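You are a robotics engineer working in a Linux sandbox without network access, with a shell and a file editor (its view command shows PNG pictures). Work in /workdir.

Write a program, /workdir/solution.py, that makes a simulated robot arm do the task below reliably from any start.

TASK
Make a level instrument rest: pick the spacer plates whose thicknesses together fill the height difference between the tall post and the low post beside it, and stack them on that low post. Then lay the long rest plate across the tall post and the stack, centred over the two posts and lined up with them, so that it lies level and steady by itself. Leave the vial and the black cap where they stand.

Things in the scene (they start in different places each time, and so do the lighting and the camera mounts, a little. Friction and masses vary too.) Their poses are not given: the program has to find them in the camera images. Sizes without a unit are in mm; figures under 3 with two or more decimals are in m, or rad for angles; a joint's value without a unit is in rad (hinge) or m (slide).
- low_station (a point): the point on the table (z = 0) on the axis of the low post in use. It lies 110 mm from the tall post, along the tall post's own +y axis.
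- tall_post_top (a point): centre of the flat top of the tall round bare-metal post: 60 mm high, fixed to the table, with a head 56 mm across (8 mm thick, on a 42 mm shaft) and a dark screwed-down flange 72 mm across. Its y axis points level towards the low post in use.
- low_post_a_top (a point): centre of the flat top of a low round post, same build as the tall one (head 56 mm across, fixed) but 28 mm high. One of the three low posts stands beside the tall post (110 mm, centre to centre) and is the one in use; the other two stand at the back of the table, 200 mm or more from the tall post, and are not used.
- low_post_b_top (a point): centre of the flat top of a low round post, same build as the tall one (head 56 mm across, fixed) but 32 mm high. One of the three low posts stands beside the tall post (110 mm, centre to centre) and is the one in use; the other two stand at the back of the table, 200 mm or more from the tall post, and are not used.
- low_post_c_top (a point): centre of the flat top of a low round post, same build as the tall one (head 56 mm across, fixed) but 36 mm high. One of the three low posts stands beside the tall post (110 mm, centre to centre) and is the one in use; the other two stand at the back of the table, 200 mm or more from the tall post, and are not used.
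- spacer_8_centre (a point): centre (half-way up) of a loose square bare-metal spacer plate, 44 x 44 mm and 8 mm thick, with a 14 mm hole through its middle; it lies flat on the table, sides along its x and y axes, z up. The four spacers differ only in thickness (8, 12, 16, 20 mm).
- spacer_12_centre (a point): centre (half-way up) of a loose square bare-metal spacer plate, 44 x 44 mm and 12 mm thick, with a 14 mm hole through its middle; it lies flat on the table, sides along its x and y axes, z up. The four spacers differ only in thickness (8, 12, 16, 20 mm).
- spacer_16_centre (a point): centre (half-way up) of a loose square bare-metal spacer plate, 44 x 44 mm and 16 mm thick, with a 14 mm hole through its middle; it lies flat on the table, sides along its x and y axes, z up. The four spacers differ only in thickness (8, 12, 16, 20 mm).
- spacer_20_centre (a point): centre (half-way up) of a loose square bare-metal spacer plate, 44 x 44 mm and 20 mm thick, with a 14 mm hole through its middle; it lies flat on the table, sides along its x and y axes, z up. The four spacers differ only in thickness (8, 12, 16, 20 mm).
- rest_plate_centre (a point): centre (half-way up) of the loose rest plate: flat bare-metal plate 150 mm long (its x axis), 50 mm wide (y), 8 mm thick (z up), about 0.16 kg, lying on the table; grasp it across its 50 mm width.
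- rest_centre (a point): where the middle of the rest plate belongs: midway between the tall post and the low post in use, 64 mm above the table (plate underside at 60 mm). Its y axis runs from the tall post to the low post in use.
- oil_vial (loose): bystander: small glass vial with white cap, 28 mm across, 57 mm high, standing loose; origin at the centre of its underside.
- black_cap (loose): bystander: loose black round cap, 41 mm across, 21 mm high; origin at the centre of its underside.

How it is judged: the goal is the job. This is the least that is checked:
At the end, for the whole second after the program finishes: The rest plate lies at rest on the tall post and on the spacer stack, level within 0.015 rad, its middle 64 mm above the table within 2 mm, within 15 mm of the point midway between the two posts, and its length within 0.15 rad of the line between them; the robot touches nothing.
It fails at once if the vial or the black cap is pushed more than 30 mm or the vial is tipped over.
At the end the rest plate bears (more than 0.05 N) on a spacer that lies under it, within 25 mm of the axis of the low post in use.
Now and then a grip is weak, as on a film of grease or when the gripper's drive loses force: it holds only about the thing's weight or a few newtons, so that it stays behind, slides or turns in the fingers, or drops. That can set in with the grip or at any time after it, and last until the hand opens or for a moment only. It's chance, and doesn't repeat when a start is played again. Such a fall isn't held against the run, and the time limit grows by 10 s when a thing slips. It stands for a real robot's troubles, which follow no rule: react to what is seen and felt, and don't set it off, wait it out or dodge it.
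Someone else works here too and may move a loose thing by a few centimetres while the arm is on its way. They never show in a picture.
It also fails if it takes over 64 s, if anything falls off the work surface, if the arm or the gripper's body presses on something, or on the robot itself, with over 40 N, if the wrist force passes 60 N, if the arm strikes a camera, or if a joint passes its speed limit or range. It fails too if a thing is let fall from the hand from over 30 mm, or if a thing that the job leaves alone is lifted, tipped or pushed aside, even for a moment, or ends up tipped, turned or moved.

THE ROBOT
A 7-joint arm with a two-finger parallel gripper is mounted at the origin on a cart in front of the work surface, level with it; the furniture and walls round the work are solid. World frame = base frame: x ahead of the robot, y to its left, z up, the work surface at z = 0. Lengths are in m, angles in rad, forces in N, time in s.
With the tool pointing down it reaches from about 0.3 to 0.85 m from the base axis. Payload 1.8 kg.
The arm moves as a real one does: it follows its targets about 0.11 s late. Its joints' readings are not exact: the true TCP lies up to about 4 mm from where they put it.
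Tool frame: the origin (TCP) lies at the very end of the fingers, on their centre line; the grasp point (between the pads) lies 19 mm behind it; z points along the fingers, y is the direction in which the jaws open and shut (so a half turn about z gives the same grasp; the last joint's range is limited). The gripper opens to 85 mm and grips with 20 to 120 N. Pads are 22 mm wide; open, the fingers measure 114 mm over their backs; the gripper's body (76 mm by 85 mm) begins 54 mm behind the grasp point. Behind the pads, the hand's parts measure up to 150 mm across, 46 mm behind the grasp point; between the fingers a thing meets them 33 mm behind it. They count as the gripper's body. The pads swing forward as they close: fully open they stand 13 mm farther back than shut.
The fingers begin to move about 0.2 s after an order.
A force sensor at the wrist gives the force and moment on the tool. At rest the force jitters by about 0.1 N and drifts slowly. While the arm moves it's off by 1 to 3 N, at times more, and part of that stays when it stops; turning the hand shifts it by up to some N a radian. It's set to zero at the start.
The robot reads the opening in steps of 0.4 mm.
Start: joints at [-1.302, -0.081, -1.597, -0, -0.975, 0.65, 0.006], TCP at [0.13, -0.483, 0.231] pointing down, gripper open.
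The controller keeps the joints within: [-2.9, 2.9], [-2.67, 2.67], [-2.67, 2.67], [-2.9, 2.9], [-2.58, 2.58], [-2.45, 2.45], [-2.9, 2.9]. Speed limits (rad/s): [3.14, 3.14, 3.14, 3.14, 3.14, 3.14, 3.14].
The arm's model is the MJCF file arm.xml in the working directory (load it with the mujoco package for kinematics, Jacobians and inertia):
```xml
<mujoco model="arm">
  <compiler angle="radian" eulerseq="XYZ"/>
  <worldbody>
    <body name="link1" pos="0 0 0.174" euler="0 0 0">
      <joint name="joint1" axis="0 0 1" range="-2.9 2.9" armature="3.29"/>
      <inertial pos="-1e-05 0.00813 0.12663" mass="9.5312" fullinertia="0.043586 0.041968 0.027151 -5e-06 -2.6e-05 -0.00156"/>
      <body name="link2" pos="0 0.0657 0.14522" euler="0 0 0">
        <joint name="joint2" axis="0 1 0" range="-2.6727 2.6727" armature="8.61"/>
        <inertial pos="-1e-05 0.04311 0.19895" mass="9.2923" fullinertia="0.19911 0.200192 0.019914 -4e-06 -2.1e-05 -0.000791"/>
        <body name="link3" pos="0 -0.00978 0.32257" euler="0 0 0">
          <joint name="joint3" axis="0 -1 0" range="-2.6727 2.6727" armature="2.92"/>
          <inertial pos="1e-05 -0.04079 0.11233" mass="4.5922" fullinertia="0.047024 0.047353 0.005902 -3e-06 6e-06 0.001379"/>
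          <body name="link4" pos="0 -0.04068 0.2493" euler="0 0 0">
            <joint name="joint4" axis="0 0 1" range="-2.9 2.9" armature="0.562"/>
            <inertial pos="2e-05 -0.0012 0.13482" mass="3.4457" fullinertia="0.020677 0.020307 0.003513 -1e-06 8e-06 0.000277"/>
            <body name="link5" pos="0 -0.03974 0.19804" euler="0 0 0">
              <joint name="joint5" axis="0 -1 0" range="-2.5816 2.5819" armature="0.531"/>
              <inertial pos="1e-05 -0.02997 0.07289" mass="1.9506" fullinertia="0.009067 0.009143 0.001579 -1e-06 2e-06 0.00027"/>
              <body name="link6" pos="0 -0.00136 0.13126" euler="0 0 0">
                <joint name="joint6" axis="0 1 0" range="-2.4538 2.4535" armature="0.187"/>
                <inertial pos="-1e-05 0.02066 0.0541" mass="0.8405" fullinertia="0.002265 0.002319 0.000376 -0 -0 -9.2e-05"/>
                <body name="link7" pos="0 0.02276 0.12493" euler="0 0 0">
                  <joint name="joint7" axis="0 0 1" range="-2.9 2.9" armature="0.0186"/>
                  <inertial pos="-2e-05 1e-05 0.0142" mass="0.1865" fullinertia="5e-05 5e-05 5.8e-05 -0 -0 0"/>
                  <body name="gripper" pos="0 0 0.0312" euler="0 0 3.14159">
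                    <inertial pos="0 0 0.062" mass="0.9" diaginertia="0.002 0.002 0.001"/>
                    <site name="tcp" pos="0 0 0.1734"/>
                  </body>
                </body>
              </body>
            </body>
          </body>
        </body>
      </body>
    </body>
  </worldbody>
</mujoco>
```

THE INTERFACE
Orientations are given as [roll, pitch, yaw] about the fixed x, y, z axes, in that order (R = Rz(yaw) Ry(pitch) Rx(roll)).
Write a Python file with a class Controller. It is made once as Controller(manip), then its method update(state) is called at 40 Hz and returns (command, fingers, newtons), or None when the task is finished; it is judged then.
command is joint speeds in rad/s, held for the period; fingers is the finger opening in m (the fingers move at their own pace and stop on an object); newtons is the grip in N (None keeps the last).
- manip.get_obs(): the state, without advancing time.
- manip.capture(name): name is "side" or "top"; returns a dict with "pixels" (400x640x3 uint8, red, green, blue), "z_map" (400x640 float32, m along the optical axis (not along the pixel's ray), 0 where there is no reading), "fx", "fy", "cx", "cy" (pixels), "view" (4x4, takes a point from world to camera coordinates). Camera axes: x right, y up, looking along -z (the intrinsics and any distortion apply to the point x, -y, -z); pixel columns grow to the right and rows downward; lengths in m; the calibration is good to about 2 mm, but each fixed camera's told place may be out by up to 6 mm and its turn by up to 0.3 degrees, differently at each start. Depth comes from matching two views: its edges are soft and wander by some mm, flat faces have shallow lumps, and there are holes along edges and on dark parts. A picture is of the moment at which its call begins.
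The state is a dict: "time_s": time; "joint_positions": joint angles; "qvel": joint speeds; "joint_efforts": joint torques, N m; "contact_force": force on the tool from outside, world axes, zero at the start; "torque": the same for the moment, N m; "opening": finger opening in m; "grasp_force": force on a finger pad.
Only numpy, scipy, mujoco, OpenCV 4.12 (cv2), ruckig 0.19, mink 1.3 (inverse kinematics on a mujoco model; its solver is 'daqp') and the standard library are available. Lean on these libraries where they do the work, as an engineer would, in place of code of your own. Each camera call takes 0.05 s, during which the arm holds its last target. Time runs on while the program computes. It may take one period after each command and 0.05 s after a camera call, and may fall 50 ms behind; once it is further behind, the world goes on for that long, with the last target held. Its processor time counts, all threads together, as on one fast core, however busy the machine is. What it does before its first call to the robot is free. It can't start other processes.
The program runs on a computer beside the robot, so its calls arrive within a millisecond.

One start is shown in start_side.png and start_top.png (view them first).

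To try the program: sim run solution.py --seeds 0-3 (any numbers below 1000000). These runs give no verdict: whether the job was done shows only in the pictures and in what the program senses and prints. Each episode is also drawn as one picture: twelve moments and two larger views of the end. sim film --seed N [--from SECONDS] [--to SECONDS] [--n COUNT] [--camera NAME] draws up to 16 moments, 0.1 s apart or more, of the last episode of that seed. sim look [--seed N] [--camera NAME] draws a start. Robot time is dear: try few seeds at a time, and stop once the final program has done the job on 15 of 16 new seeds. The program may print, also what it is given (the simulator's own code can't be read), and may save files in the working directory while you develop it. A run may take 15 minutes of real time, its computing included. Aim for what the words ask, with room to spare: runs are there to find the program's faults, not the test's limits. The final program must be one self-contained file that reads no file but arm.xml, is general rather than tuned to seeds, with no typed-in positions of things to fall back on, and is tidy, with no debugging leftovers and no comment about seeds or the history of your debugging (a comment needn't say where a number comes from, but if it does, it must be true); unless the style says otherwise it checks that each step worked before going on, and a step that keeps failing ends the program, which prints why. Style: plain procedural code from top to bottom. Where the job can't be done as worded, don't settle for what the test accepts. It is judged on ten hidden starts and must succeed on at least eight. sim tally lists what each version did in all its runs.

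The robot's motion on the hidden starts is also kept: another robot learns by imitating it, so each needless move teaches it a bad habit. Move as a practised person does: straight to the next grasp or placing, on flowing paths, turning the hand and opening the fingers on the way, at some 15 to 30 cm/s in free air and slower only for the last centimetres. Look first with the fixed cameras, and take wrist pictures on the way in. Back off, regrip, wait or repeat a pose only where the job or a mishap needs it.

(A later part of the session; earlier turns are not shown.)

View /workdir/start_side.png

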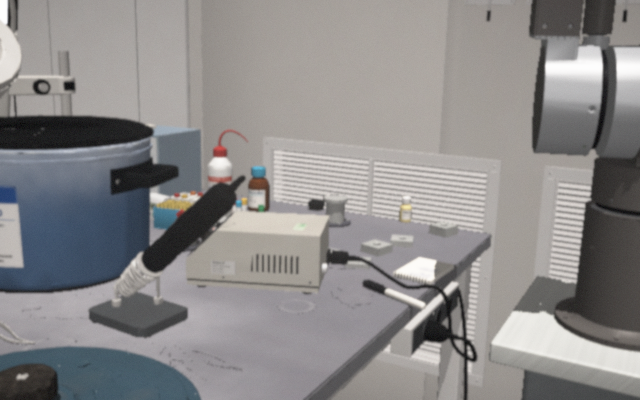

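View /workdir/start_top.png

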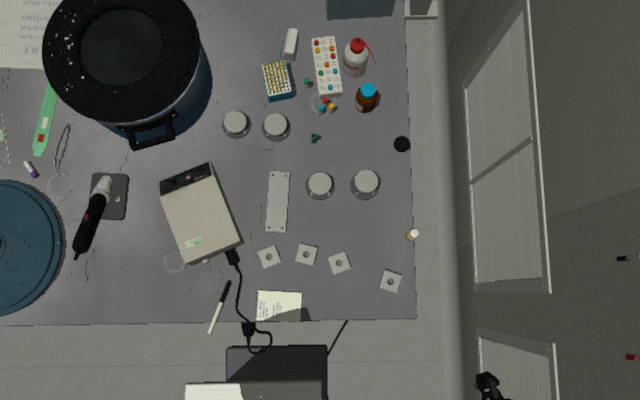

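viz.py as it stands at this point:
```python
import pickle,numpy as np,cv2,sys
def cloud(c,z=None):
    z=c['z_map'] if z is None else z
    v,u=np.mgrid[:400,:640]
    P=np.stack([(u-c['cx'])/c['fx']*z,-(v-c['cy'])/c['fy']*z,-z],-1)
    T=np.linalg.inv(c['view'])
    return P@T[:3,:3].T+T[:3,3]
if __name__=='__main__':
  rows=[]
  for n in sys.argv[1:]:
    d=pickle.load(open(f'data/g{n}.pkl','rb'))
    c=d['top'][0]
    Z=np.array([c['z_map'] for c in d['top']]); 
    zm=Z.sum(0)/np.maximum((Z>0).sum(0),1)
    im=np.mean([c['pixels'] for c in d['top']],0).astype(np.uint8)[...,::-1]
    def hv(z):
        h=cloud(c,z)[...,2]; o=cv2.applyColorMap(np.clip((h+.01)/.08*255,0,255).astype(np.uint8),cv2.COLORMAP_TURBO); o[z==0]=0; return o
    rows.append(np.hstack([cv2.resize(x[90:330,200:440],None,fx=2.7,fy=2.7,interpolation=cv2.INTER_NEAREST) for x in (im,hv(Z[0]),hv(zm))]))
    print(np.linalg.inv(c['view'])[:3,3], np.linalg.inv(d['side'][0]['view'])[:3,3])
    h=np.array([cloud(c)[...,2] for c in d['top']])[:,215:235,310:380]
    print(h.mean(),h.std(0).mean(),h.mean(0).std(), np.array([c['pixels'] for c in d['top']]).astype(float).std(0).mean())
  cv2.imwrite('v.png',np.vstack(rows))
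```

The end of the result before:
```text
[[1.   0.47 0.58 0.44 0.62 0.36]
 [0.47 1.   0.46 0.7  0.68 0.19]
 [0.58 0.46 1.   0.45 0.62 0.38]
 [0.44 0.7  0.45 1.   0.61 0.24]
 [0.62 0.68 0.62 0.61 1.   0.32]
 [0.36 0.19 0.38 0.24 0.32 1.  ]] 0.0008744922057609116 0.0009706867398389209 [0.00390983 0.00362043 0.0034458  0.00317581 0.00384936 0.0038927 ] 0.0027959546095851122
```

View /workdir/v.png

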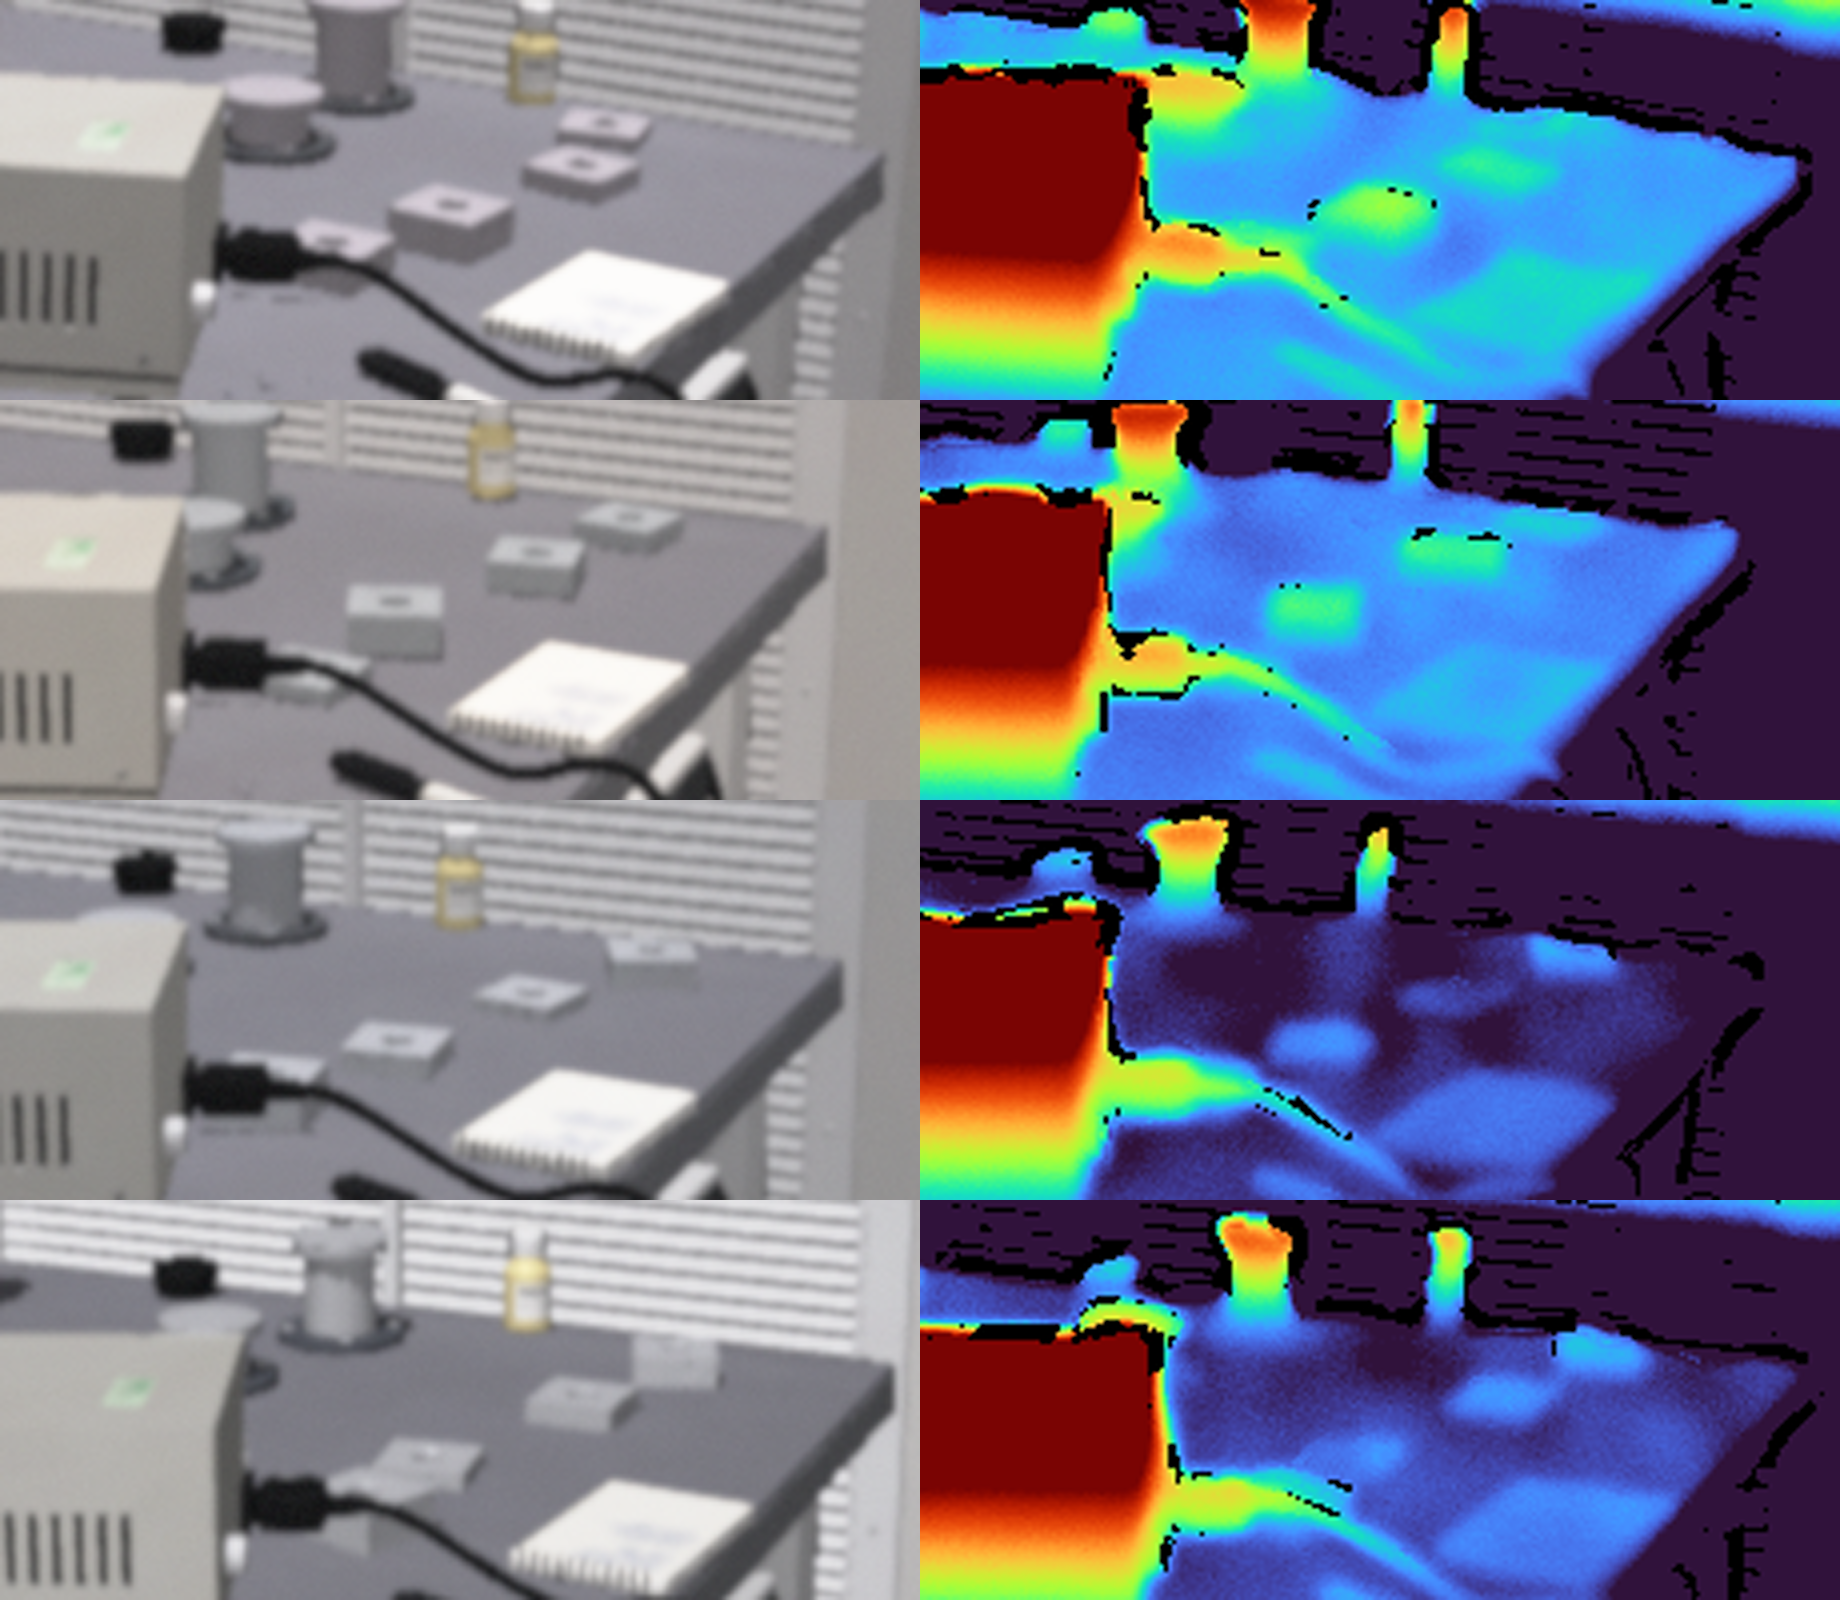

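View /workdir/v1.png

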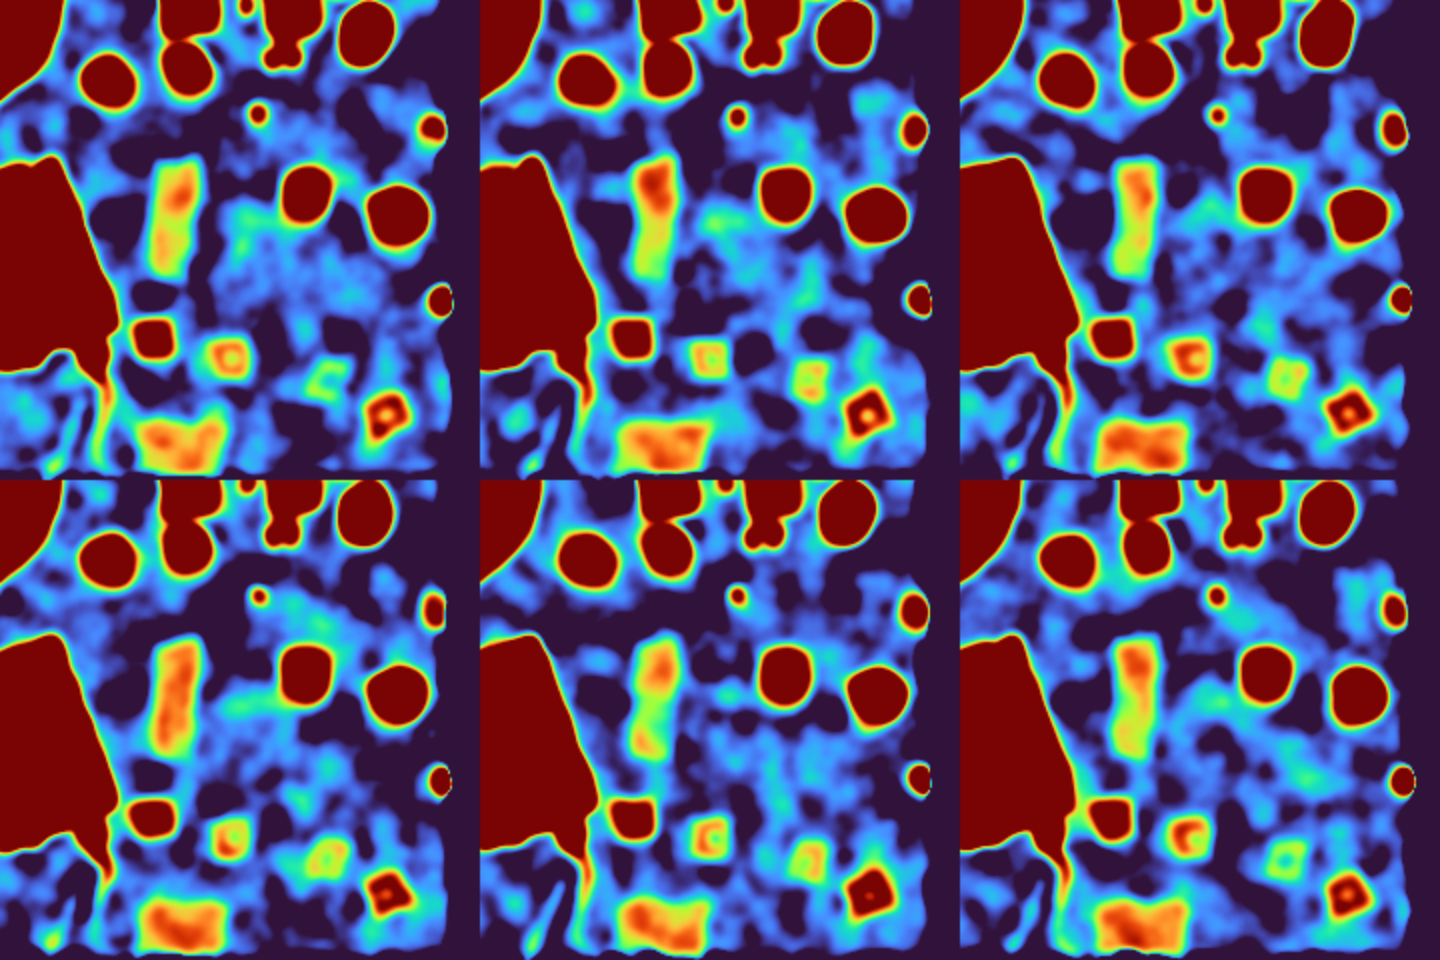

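```bash
cd /workdir; cat > p1.py <<'E'
from viz import *
import time
for n in range(4):
    d=pickle.load(open(f'data/g{n}.pkl','rb'))
    c=dict(d['top'][0])
    Z=np.array([c['z_map'] for c in d['top']]); zm=Z.sum(0)/np.maximum((Z>0).sum(0),1)
    P=cloud(c,zm)
    for name,box in (('work',(0.3,0.85,-0.4,0.1)),('all',(0.25,1.1,-0.4,0.7))):
        m=(P[...,0]>box[0])&(P[...,0]<box[1])&(P[...,1]>box[2])&(P[...,1]<box[3])&(abs(P[...,2])<.02)&(zm>0)
        Q=P[m]; A=np.c_[Q[:,:2]-[.5,-.16],np.ones(len(Q))]; k=np.ones(len(Q),bool)
        for t in (.008,.005,.004,.003,.003):
            w=np.linalg.lstsq(A[k],Q[k,2],rcond=None)[0]; k=abs(A@w-Q[:,2])<t
        print(n,name,np.round(w*1e3,2))
    H=P[...,2]-(np.dstack([P[...,0]-.5,P[...,1]+.16,np.ones_like(zm)])@w)
    if n==2:
        for v,u in((220,200),(200,190),(310,280),(250,232),(240,420)): print(v,u,P[v,u],H[v,u])
        cv2.imwrite('v.png',cv2.resize(cv2.applyColorMap(np.clip((cv2.GaussianBlur(H,(0,0),1.5)+.005)/.01*255,0,255).astype(np.uint8),cv2.COLORMAP_TURBO),None,fx=2,fy=2))
        T=np.linalg.inv(c['view'])
        g=np.full((450,450),-1.); m=(zm>0)&(P[...,0]>.1)&(P[...,0]<1)&(abs(P[...,1]+.1)<.45)
        print('max heights by 5cm cells (rows x from .95 down, cols y from .25 down)')
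        for x in np.arange(.95,.2,-.05):
            print('%.2f'%x,' '.join('%4d'%(1e3*np.max(H[(zm>0)&(abs(P[...,0]-x)<.025)&(abs(P[...,1]-y)<.025)],initial=-.099)) for y in np.arange(.25,-.5,-.05)))
E
python p1.py; python - <<'E'
import ruckig, mink
print([x for x in dir(ruckig) if x[0]!='_']); print([x for x in dir(mink) if x[0]!='_'])
E
```

View /workdir/v.png

```text
0 work [-0.44 -2.22 -4.88]
0 all [-0.22 -3.21 -4.89]
1 work [-0.76  5.47  0.21]
1 all [-0.69  4.56  0.03]
2 work [-1.6   0.53  3.25]
2 all [0.05 0.86 3.1 ]
220 200 [0.54564371 0.13908984 0.10245186] 0.09909624279416224
200 190 [0.59113683 0.16319203 0.10365117] 0.10027263529821638
310 280 [ 0.3433931  -0.03763108  0.01476308] 0.011569045690093701
250 232 [0.4783831  0.06547754 0.09908863] 0.09579949116932635
240 420 [ 0.50659668 -0.3658329   0.04918523] 0.046265108507435475
max heights by 5cm cells (rows x from .95 down, cols y from .25 down)
0.95  250  248  252  249    4   27   43   50   45   41  151  128    4    2  -99
0.90  200  214  253  249    4   26   50   48   39   41  154  133    5    2  -99
0.85  200  243  251  248    4    4   50   47   36   42  104  106    2    2  -99
0.80  252  252  253  247   35   34   38   38   40   40  106  107    2    0  -99
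0.75  252  253  247    4   35   36   37   32   29    4    3    4   22   20  -99
0.70  241  188  181   34    2    2    9    5    4    4    4    3   23   22  -99
0.65   25   76   87   98   35    5   12    9    5   32   30   60   51    3  -99
0.60   25  103  105  103  101    5   11    6    6   30   26   63   63    3  -99
0.55    5  102  104  102  102    7   10    3    4    4    5    7   12   11  -99
0.50    2   84  105  105  102   91   21    3    3    5    5    4   54   46  -99
0.45    3   28  103  101  100   24   22   13   12    9   10    5    3    3  -99
0.40    5    4    4    4   31   18    3   13   12   10    9   19   17    4  -99
0.35    3    4    4    6   12   11   13   12    4    2    5   18   16    5  -99
0.30    3    3    4    9    7    9   12   14    3    4    4    5    3    0  -99
0.25  -99  -99  -99  -99  -56  -50  -99  -99  -99  -99  -99  -99  -99  -99  -99
3 work [2.24 4.25 4.04]
3 all [2.68 2.37 3.97]
Traceback (most recent call last):
  File "<stdin>", line 1, in <module>
ImportError: libstdc++.so.6: cannot open shared object file: No such file or directory
```

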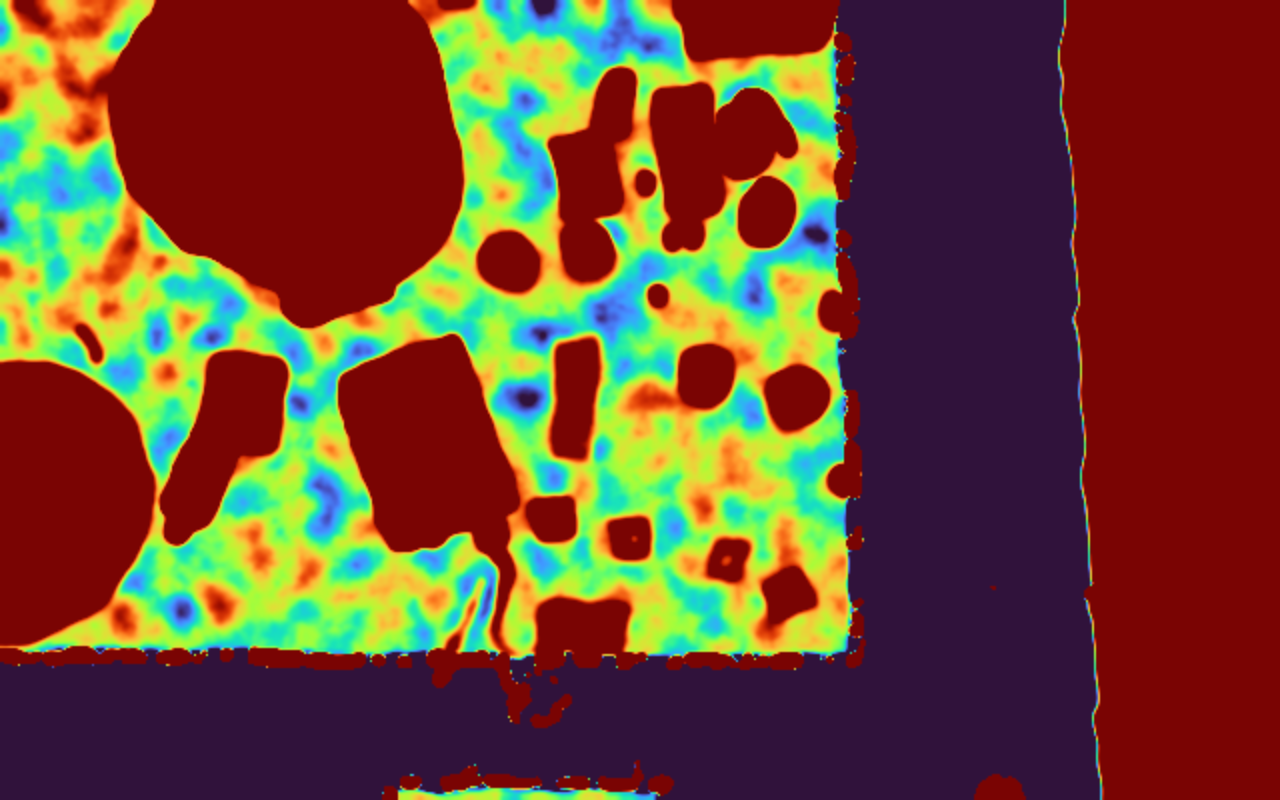

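```bash
cd /workdir; cat > vision.py <<'E'
import itertools
from types import SimpleNamespace

import numpy as np
import cv2
import mink
import mujoco
import ruckig
from scipy.spatial.transform import Rotation

cv2.setNumThreads(1)

POST = SimpleNamespace(half=(0.028, 0.028), round=True, hole=0.0, yaws=np.zeros(1))
SPACER = SimpleNamespace(half=(0.022, 0.022), round=False, hole=0.007, yaws=np.radians(np.arange(0, 90, 10)))
PLATE = SimpleNamespace(half=(0.075, 0.025), round=False, hole=0.0, yaws=np.radians(np.arange(0, 180, 5)))


def make_camera(frame, pose):
    k = np.array([[frame["fx"], 0, -frame["cx"]], [0, -frame["fy"], -frame["cy"]], [0, 0, -1]])
    rows, cols = np.indices(frame["z_map"].shape)
    rays = np.dstack([cols, rows, np.ones_like(rows)]) @ (pose[:3, :3] @ np.linalg.inv(k)).T
    return SimpleNamespace(origin=pose[:3, 3], rays=rays.astype(np.float32), matrix=k @ np.linalg.inv(pose)[:3])


def mean_depth(frames):
    depths = np.array([f["z_map"] for f in frames])
    return depths.sum(0) / np.maximum((depths > 0).sum(0), 1).astype(np.float32)


def level_camera(frames):
    pose = np.linalg.inv(frames[0]["view"])
    camera = make_camera(frames[0], pose)
    points = (camera.origin + camera.rays[::3, ::3] * mean_depth(frames)[::3, ::3, None]).reshape(-1, 3)
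    points = points[(abs(points[:, 2]) < 0.02) & (np.hypot(points[:, 0], points[:, 1]) < 1.0) & (points[:,0]>0.25)]
    basis = np.c_[points[:, :2], np.ones(len(points))]
    on_table = np.ones(len(points), bool)
    for band in (0.008, 0.005, 0.004, 0.003, 0.003):
        plane = np.linalg.lstsq(basis[on_table], points[on_table, 2], rcond=None)[0]
        on_table = abs(basis @ plane - points[:, 2]) < band
    pose[:3, :3] = Rotation.from_rotvec([-plane[1], plane[0], 0]).as_matrix() @ pose[:3, :3]
    pose[2, 3] -= plane @ [pose[0, 3], pose[1, 3], 1]
    return make_camera(frames[0], pose)


def make_picture(camera, frames):
    grey = np.mean([cv2.cvtColor(f["pixels"], cv2.COLOR_RGB2GRAY) for f in frames], axis=0, dtype=np.float32)
    height = np.float32(camera.origin[2]) + camera.rays[..., 2] * mean_depth(frames)
    return SimpleNamespace(camera=camera, shade=np.log(grey + 10), height=height)


def plan_view(picture, image, centre, z, cells, step):
    grid = np.array([[step, 0, centre[0] - cells * step], [0, step, centre[1] - cells * step], [0, 0, z], [0, 0, 1]])
    return cv2.warpPerspective(image, picture.camera.matrix @ grid, (2 * cells + 1,) * 2,
                               flags=cv2.INTER_LINEAR | cv2.WARP_INVERSE_MAP, borderMode=cv2.BORDER_REPLICATE)


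def edge_distance(shape, yaw, x, y):
    along, across = x * np.cos(yaw) + y * np.sin(yaw), y * np.cos(yaw) - x * np.sin(yaw)
    radius = np.hypot(x, y)
    if shape.round:
        return radius - shape.half[0]
    outside = np.maximum(abs(along) - shape.half[0], abs(across) - shape.half[1])
    return np.maximum(outside, shape.hole - radius) if shape.hole else outside


def slope(image):
    return np.dstack([cv2.Sobel(image, cv2.CV_32F, 1, 0, scale=1 / 8), cv2.Sobel(image, cv2.CV_32F, 0, 1, scale=1 / 8)])


def match_outline(picture, shape, z, centre, reach, yaws, step):
    half, span = int(np.hypot(*shape.half) / step) + 3, int(reach / step)
    edges = slope(plan_view(picture, picture.shade, centre, z, half + span, step)) / step
    edges /= np.sqrt((edges ** 2).sum(2, keepdims=True) + 20 ** 2)
    hidden = plan_view(picture, picture.height, centre, z, half + span, step) > z + 0.05
    edges[hidden] = 0
    y, x = np.mgrid[-half:half + 1, -half:half + 1].astype(np.float32) * step
    scores = []
    for yaw in yaws:
        template = slope(np.clip(0.5 - edge_distance(shape, yaw, x, y) / (1.5*step), 0, 1).astype(np.float32))
        template /= np.linalg.norm(template, axis=2).sum()
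        scores.append(cv2.matchTemplate(edges, template, cv2.TM_CCORR))
    return np.array(scores)
E
cat > t1.py <<'E'
from vision import *
import pickle,time
rows=[]
for n in range(4):
    d=pickle.load(open(f'data/g{n}.pkl','rb'))
    t=time.time(); cam=level_camera(d['top']); pic=make_picture(cam,d['top']); print('lev',time.time()-t)
    ims=[]
    for sh,z in((POST,.04),(SPACER,.014),(PLATE,.008)):
        t=time.time(); S=match_outline(pic,sh,z,(.55,-.1),.33,sh.yaws,.003); dt=time.time()-t
        M=S.max(0); ims.append(M.copy()); out=[]
        for k in range(6):
            i,j=np.unravel_index(M.argmax(),M.shape); xy=np.array([.55,-.1])+(np.array([j,i])-M.shape[0]//2)*.003
            yaw=sh.yaws[S[:,i,j].argmax()]
            h=plan_view(pic,pic.height,xy,z,25,.002); y,x=np.mgrid[-25:26,-25:26]*.002
            e=edge_distance(sh,yaw,x,y)
            out.append('%.2f(%.1f|%.1f)'%(M[i,j],1e3*np.median(h[e<-.004]),1e3*np.median(h[(e>.008)&(e<.018)]))); cv2.circle(M,(int(j),int(i)),12,-1,-1)
        print(n,'%.3f'%dt,' '.join(out))
    rows.append(np.hstack(ims))
cv2.imwrite('v.png',cv2.resize(np.clip(np.vstack(rows)*300,0,255).astype(np.uint8),None,fx=1.5,fy=1.5))
E
python t1.py
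```

```text
lev 0.03926515579223633
0 0.008 0.87(60.4|1.7) 0.84(31.3|0.1) 0.82(36.1|3.0) 0.76(27.9|1.1) 0.54(29.8|8.7) 0.54(16.8|1.0)
0 0.035 0.90(8.8|-0.4) 0.89(18.7|1.0) 0.87(7.6|-1.7) 0.86(17.2|0.3) 0.47(31.9|1.1) 0.46(36.0|4.0)
0 0.150 0.78(6.7|-1.9) 0.48(8.7|-0.2) 0.46(5.9|-1.3) 0.45(2.3|-0.6) 0.43(7.3|-1.1) 0.38(5.2|1.4)
lev 0.029003620147705078
1 0.006 0.85(57.4|0.8) 0.82(31.9|1.0) 0.75(28.8|0.8) 0.71(35.7|2.5) 0.52(31.1|11.0) 0.41(9.6|2.1)
1 0.034 0.84(15.3|-1.3) 0.83(17.7|0.4) 0.82(7.0|-0.3) 0.81(10.4|-0.7) 0.47(32.3|1.9) 0.47(28.8|1.5)
1 0.151 0.69(8.1|0.4) 0.48(9.8|-0.7) 0.42(8.9|0.9) 0.38(-681.0|-188.7) 0.37(6.9|-0.0) 0.37(21.4|33.7)
lev 0.015862703323364258
2 0.006 0.87(59.6|1.6) 0.84(28.3|1.4) 0.82(33.8|2.9) 0.80(31.7|1.5) 0.51(31.0|7.7) 0.48(6.6|0.2)
2 0.034 0.89(19.8|-0.1) 0.87(10.0|-0.6) 0.85(7.1|0.5) 0.85(15.2|1.4) 0.51(28.3|2.5) 0.48(33.9|2.7)
2 0.154 0.85(7.6|-0.7) 0.49(6.6|-1.1) 0.47(7.8|-1.7) 0.45(8.7|0.5) 0.45(19.1|2.4) 0.36(8.9|0.9)
lev 0.014148235321044922
3 0.006 0.87(56.9|0.9) 0.83(35.4|0.7) 0.80(27.9|1.7) 0.79(33.1|1.1) 0.52(31.5|11.0) 0.43(10.2|0.7)
3 0.034 0.86(15.1|-1.0) 0.85(11.9|0.6) 0.84(13.6|0.6) 0.83(9.1|-0.6) 0.49(35.7|1.9) 0.48(28.0|2.5)
3 0.151 0.70(6.6|-0.4) 0.45(7.8|0.6) 0.44(6.0|-0.8) 0.42(6.5|-0.7) 0.36(22.3|33.6) 0.35(7.4|0.3)
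```

```bash
cd /workdir; cat > t2.py <<'E'
from vision import *
import pickle,time,glob
from numpy.lib.stride_tricks import sliding_window_view
TH=(.008,.012,.016,.020)
def project(cam,P):
    p=np.c_[P,np.ones(len(P))]@cam.matrix.T; return p[:,:2]/p[:,2:]
def find(pic,sh,z,n):
    S=match_outline(pic,sh,z,(.55,-.1),.33,sh.yaws,.003); M=S.max(0); out=[]
    for k in range(n):
        i,j=np.unravel_index(M.argmax(),M.shape); xy=np.array([.55,-.1])+(np.array([j,i])-M.shape[0]//2)*.003
        yaw=sh.yaws[S[:,i,j].argmax()]; cv2.circle(M,(int(j),int(i)),12,-1,-1)
        ys=yaw+np.radians(np.arange(-7,8,1.)) if not sh.round else [0.]
        F=match_outline(pic,sh,z,xy,.004,ys,.0005); a,i,j=np.unravel_index(F.argmax(),F.shape)
        out.append((xy+(np.array([j,i])-F.shape[1]//2)*.0005,ys[a]))
    return out
def box_edges(cam,xy,yaw,t):
    c=xy+.022*2**.5*np.array([[np.cos(a),np.sin(a)] for a in yaw+np.pi/4+np.arange(5)*np.pi/2])
    E=[]
    for a,b in zip(c,c[1:]):
        E.append((project(cam,[[*a,t],[*b,t]]),True))
        if ((a+b)/2-xy)@(cam.origin[:2]-xy)>0: E.append((project(cam,[[*a,0],[*b,0]]),False))
    return E
rows=[]
for n in range(len(glob.glob('data/g*.pkl'))):
    d=pickle.load(open(f'data/g{n}.pkl','rb'))
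    cam=level_camera(d['top']); pic=make_picture(cam,d['top'])
    sc=make_camera(d['side'][0],np.linalg.inv(d['side'][0]['view'])); sp=make_picture(sc,d['side'])
    sps=sorted(find(pic,SPACER,.014,4),key=lambda s:-s[0][1])
    U=4; R=12*U
    G=slope(sp.shade); G/=np.sqrt((G**2).sum(2,keepdims=True)+.08**2)
    G[cv2.erode(sp.shade,np.ones((5,5)))<np.log(55)]=0
    S=np.zeros((4,4,2*R+1,2*R+1))
    XY=lambda xy,t: xy+(cam.origin[:2]-xy)*(t-.014)/cam.origin[2]
    for i,(xy,yaw) in enumerate(sps):
        for k,t in enumerate(TH):
            for (a,b),top in box_edges(sc,XY(xy,t),yaw,t):
                L=np.linalg.norm(b-a); nrm=np.array([(b-a)[1],-(b-a)[0]])/L
                acc=0
                for s in np.linspace(.15,.85,8):
                    p=a+s*(b-a)
                    w=cv2.warpAffine(G,np.array([[1/U,0,p[0]-R/U],[0,1/U,p[1]-R/U]]),(2*R+1,)*2,flags=cv2.INTER_CUBIC|cv2.WARP_INVERSE_MAP)
                    acc=acc+w@nrm/8
                S[i,k]+=L*(acc if top else abs(acc))
    res=[]
    for p in itertools.permutations(range(4)):
        T=sum(S[i,k] for i,k in enumerate(p)); j=np.unravel_index(T.argmax(),T.shape); res.append((T.max(),p,j))
    res.sort(reverse=True)
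    hs=[]
    for xy,yaw in sps:
        h=plan_view(pic,pic.height,xy,.014,25,.002); y,x=np.mgrid[-25:26,-25:26]*.002; e=edge_distance(SPACER,yaw,x,y)
        hs.append('%.1f/%.1f/%.1f'%(1e3*np.median(h[e<-.004]),1e3*np.median(h[(e>.008)&(e<.018)]),1e3*(h-np.median(h[(e>.010)&(e<.02)]))[e<.009].sum()/(e<0).sum()))
    print(n,[(round(r[0],1),[8+4*k for k in r[1]]) for r in res[:3]],(np.array(res[0][2])-R)/U,hs)
    j=res[0][2]; print(np.round(S[:,:,j[0],j[1]],0).tolist())
    off=(np.array(j)[::-1]-R)/U
    im=np.mean([c['pixels'] for c in d['side']],0).astype(np.uint8)[...,::-1]
    K=9; im=cv2.resize(im[200:270,320:480],None,fx=K,fy=K,interpolation=cv2.INTER_CUBIC)
    for (xy,yaw),k in zip(sps,res[0][1]):
        for e,top in box_edges(sc,XY(xy,TH[k]),yaw,TH[k]):
            e=((e+off-[320,200]+.5)*K-.5).round().astype(int); cv2.line(im,tuple(map(int,e[0])),tuple(map(int,e[1])),(0,0,255) if top else (0,255,0),1)
    rows.append(im)
cv2.imwrite('v.png',np.vstack(rows[:4]))
E
python t2.py
```

View /workdir/v.png

```text
0 [(np.float64(272.5), [16, 20, 12, 8]), (np.float64(226.2), [20, 16, 12, 8]), (np.float64(215.3), [12, 20, 16, 8])] [-2.5   1.25] ['17.2/0.3/19.6', '18.7/1.0/19.4', '9.1/-0.6/9.7', '7.6/-1.7/11.4']
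[[1.0, 16.0, 43.0, 32.0], [19.0, 14.0, 47.0, 83.0], [47.0, 79.0, 47.0, 0.0], [66.0, 29.0, 24.0, 27.0]]
1 [(np.float64(215.6), [8, 20, 16, 12]), (np.float64(172.7), [12, 20, 16, 8]), (np.float64(171.3), [20, 16, 12, 8])] [0.25 0.25] ['7.0/-0.2/7.6', '17.7/0.4/18.8', '15.3/-1.3/19.0', '10.4/-0.8/13.1']
[[35.0, 29.0, 13.0, 17.0], [-3.0, 22.0, 22.0, 61.0], [16.0, 21.0, 60.0, 49.0], [21.0, 60.0, 30.0, 8.0]]
2 [(np.float64(191.1), [20, 12, 8, 16]), (np.float64(159.5), [8, 16, 12, 20]), (np.float64(154.0), [16, 12, 8, 20])] [5.  1.5] ['19.8/-0.1/22.0', '10.2/-0.6/12.8', '7.3/0.3/8.3', '15.4/1.4/16.1']
[[5.0, -5.0, 11.0, 34.0], [28.0, 61.0, 23.0, 12.0], [64.0, 36.0, 7.0, 1.0], [3.0, 19.0, 32.0, 16.0]]
3 [(np.float64(162.2), [20, 8, 12, 16]), (np.float64(154.4), [20, 8, 16, 12]), (np.float64(151.2), [20, 12, 16, 8])] [ 3.75 -2.75] ['15.1/-1.0/18.9', '9.2/-0.7/12.5', '11.8/0.6/12.2', '13.8/0.6/13.9']
[[2.0, -8.0, 5.0, 29.0], [52.0, 37.0, 22.0, 3.0], [31.0, 59.0, 44.0, 19.0], [28.0, 29.0, 22.0, 20.0]]
```

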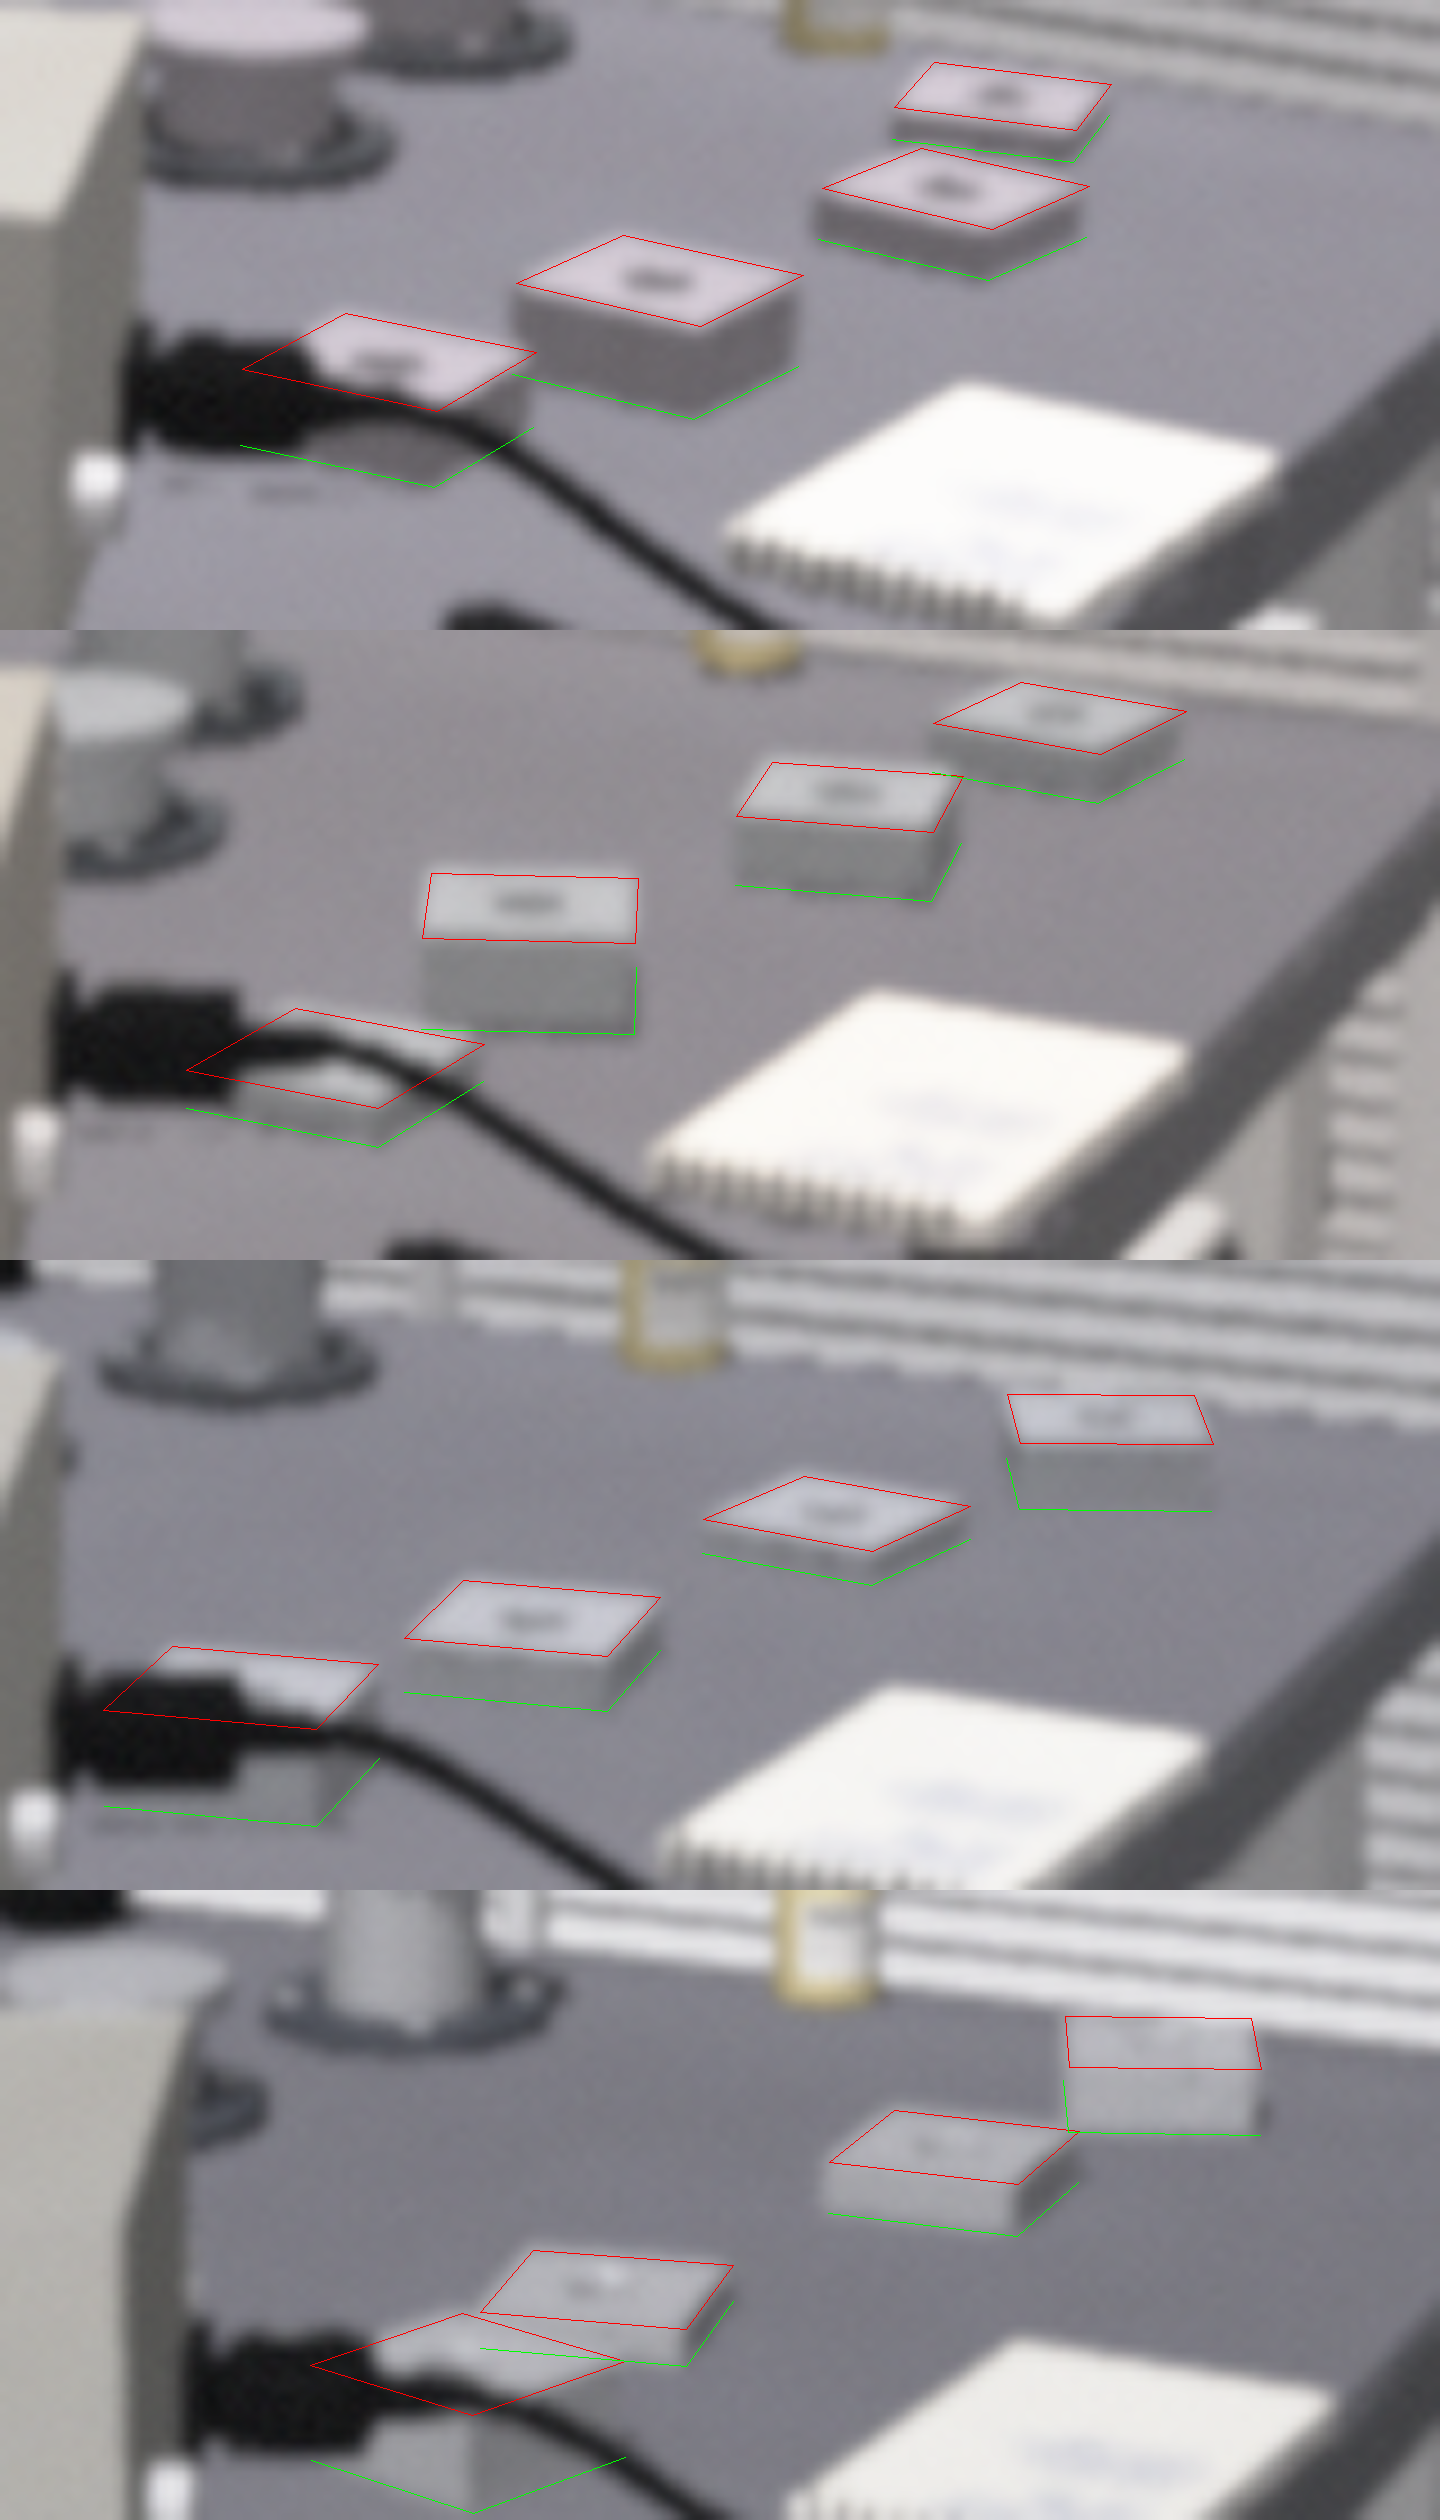

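```bash
cd /workdir; cat vision.py > exp1.py; cat >> exp1.py <<'E'
import pickle,time
DT=.025
def find(pic,sh,z,n):
    S=match_outline(pic,sh,z,(.55,-.1),.33,sh.yaws,.003); M=S.max(0); out=[]
    for k in range(n):
        i,j=np.unravel_index(M.argmax(),M.shape); xy=np.array([.55,-.1])+(np.array([j,i])-M.shape[0]//2)*.003
        yaw=sh.yaws[S[:,i,j].argmax()]; cv2.circle(M,(int(j),int(i)),12,-1,-1)
        ys=yaw+np.radians(np.arange(-7,8,1.)) if not sh.round else [0.]
        F=match_outline(pic,sh,z,xy,.004,ys,.0005); a,i,j=np.unravel_index(F.argmax(),F.shape)
        xy=xy+(np.array([j,i])-F.shape[1]//2)*.0005
        out.append((xy,ys[a],float(np.median(plan_view(pic,pic.height,xy,z,6,.002)))))
    return out
def rot(psi):
    y=np.array([np.cos(psi),np.sin(psi),0]); z=np.array([0,0,-1.]); return np.c_[np.cross(y,z),y,z]
def wrap(a,p): return (a+p/2)%p-p/2
class Controller:
    def __init__(s,m):
        s.m=m; s.model=mujoco.MjModel.from_xml_path('arm.xml'); s.cfg=mink.Configuration(s.model); s.fk=mink.Configuration(s.model)
        s.task=mink.FrameTask('tcp','site',1.,.3); s.post=mink.PostureTask(s.model,1e-3,gain=.01)
        s.log=[]; s.pics=[]; s.g=s.run(); s.f=.085; s.n=40
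    def update(s,st):
        s.st=st; r=next(s.g,None)
        if r is None: pickle.dump((s.log,s.pics),open('exp1.pkl','wb'))
        return r
    def pose(s,q):
        s.fk.update(q); T=s.fk.get_transform_frame_to_world('tcp','site').as_matrix(); return np.r_[T[:3,3],np.arctan2(T[1,1],T[0,1])]
    def tick(s):
        s.task.set_target(mink.SE3.from_rotation_and_translation(mink.SO3.from_matrix(rot(s.p[3])),s.p[:3]))
        v=np.clip(mink.solve_ik(s.cfg,[s.task,s.post],DT,'daqp',1e-8),-2.5,2.5); s.cfg.integrate_inplace(v,DT)
        s.log.append(dict(s.st,cmd=s.cfg.q.copy(),p=s.p.copy(),m=s.pose(s.st['joint_positions']),f=s.f))
        yield v,s.f,s.n
    def snap(s,tag,side=True):
        s.pics.append((tag,s.m.get_obs(),s.m.capture('top'),s.m.capture('side') if side else None))
    def wait(s,t):
        for _ in range(int(t/DT)): yield from s.tick()
    def go(s,g,v=.25,snaps=(),touch=0):
        inp=ruckig.InputParameter(4); inp.current_position=list(s.p); inp.target_position=list(g)
        inp.max_velocity=[v,v,v,1.8]; inp.max_acceleration=[1,1,1,6]; inp.max_jerk=[8,8,8,50]; inp.synchronization=ruckig.Synchronization.Phase
        tr=ruckig.Trajectory(4); ruckig.Ruckig(4).calculate(inp,tr); N=int(tr.duration/DT)+1
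        f0=s.st['contact_force'][2]
        for k in range(1,N+1):
            s.p=np.array(tr.at_time(k*DT)[0]); yield from s.tick()
            if k in [int(a*N) for a in snaps]: s.snap('mv',False)
            if touch and s.st['contact_force'][2]-f0>touch: print('touch',s.p,s.pose(s.st['joint_positions']),s.st['time_s']); return
    def run(s):
        top=[s.m.capture('top') for _ in range(6)]; side=[s.m.capture('side') for _ in range(3)]
        s.pics.append(('start',s.m.get_obs(),top,side))
        cam=level_camera(top); pic=make_picture(cam,top)
        sp=sorted(find(pic,SPACER,.014,4),key=lambda a:a[0][1]); po=sorted(find(pic,POST,.04,4),key=lambda a:a[0][1]); pl=find(pic,PLATE,.008,1)[0]
        low=min(po[1:],key=lambda a:a[0][0]); print(sp,po,pl)
        s.st=s.m.get_obs(); q=s.st['joint_positions']; s.cfg.update(q); s.post.set_target(q); s.p=s.pose(q); print(q,s.p)
        yield from s.wait(.3)
        xy,yaw,h=sp[1]; yaw=wrap(yaw,np.pi/2); s.f=.068
        yield from s.go([*xy,.09,yaw],snaps=(.4,.6,.75)); s.snap('above spacer')
        yield from s.go([*xy,.005,yaw],.1); yield from s.wait(.2)
        yield from s.go([*xy,-.015,yaw],.012,touch=3); yield from s.wait(.4); s.snap('touch')
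        yield from s.go(s.p+[0,0,.009,0]); yield from s.wait(.1); s.f=.03; yield from s.wait(.8); zg=s.p[2]
        yield from s.go([*xy,.08,yaw]); yield from s.go([*low[0],.08,0]); s.snap('above low')
        yield from s.go([*low[0],zg+.043,0],.1); yield from s.wait(.2)
        yield from s.go([*low[0],zg+.02,0],.02,touch=3); yield from s.go(s.p+[0,0,.001,0]);yield from s.wait(.3); s.f=.068; yield from s.wait(.5)
        yield from s.go([*low[0],.09,0]); xy,yaw,h=pl; yaw=wrap(yaw,np.pi)+np.pi/2
        yield from s.go([*xy,.09,yaw],snaps=(.5,.75)); s.snap('above plate')
        yield from s.go([*xy,.03,yaw]);yield from s.wait(.2); s.snap('at plate'); yield from s.go([*xy,.09,yaw])
        yield from s.go([*sp[2][0],.09,0],snaps=(.5,)); yield from s.wait(.3); s.snap('above spacer2')
E
sim run exp1.py --seeds 1; ls pics
```

```text
seed 1: ran (19.92 s, 0.57 s of it while the program computed)
  peaks (forces smoothed over 0.04 s; joint_speed as a share of its limit): {'wrist_N': 11.67, 'joint_speed': 0.54}
  printed:
    [(array([ 0.3785, -0.32  ]), np.float64(1.3962634015954636), 0.008999789133667946), (array([ 0.3975, -0.226 ]), np.float64(0.17453292519943295), 0.015048269182443619), (array([ 0.427, -0.109]), np.float64(0.3665191429188092), 0.01594524085521698), (array([ 0.439 , -0.0375]), np.float64(-0.08726646259971647), 0.006368430331349373)] [(array([ 0.5955, -0.273 ]), 0.0, 0.05838903412222862), (array([ 0.562, -0.165]), 0.0, 0.0324535146355629), (array([ 0.7685, -0.0625]), 0.0, 0.03048127330839634), (array([0.7645, 0.048 ]), 0.0, 0.03622262924909592)] (array([ 0.5975, -0.0405]), np.float64(0.20943951023931953), 0.008594191633164883)
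    [-1.30179846e+00 -7.56291488e-02 -1.60917410e+00  1.33283872e-03
     -9.77288106e-01  6.50433618e-01  6.20136335e-03] [ 0.12875243 -0.4765053   0.22203492 -2.87874266]
    touch [ 0.3975     -0.226      -0.01488586  0.17453293] [ 0.40654663 -0.23149709 -0.00561774  0.17524017] 6.5833
    touch [ 5.62000000e-01 -1.65000000e-01  2.26141407e-02  3.55878359e-35] [ 5.71215849e-01 -1.68066870e-01  3.40207602e-02  2.54712718e-04] 11.8583
seed 1 drawn, picture: /workdir/pics/film_5_1.png
1 run
film_5_1.png
```

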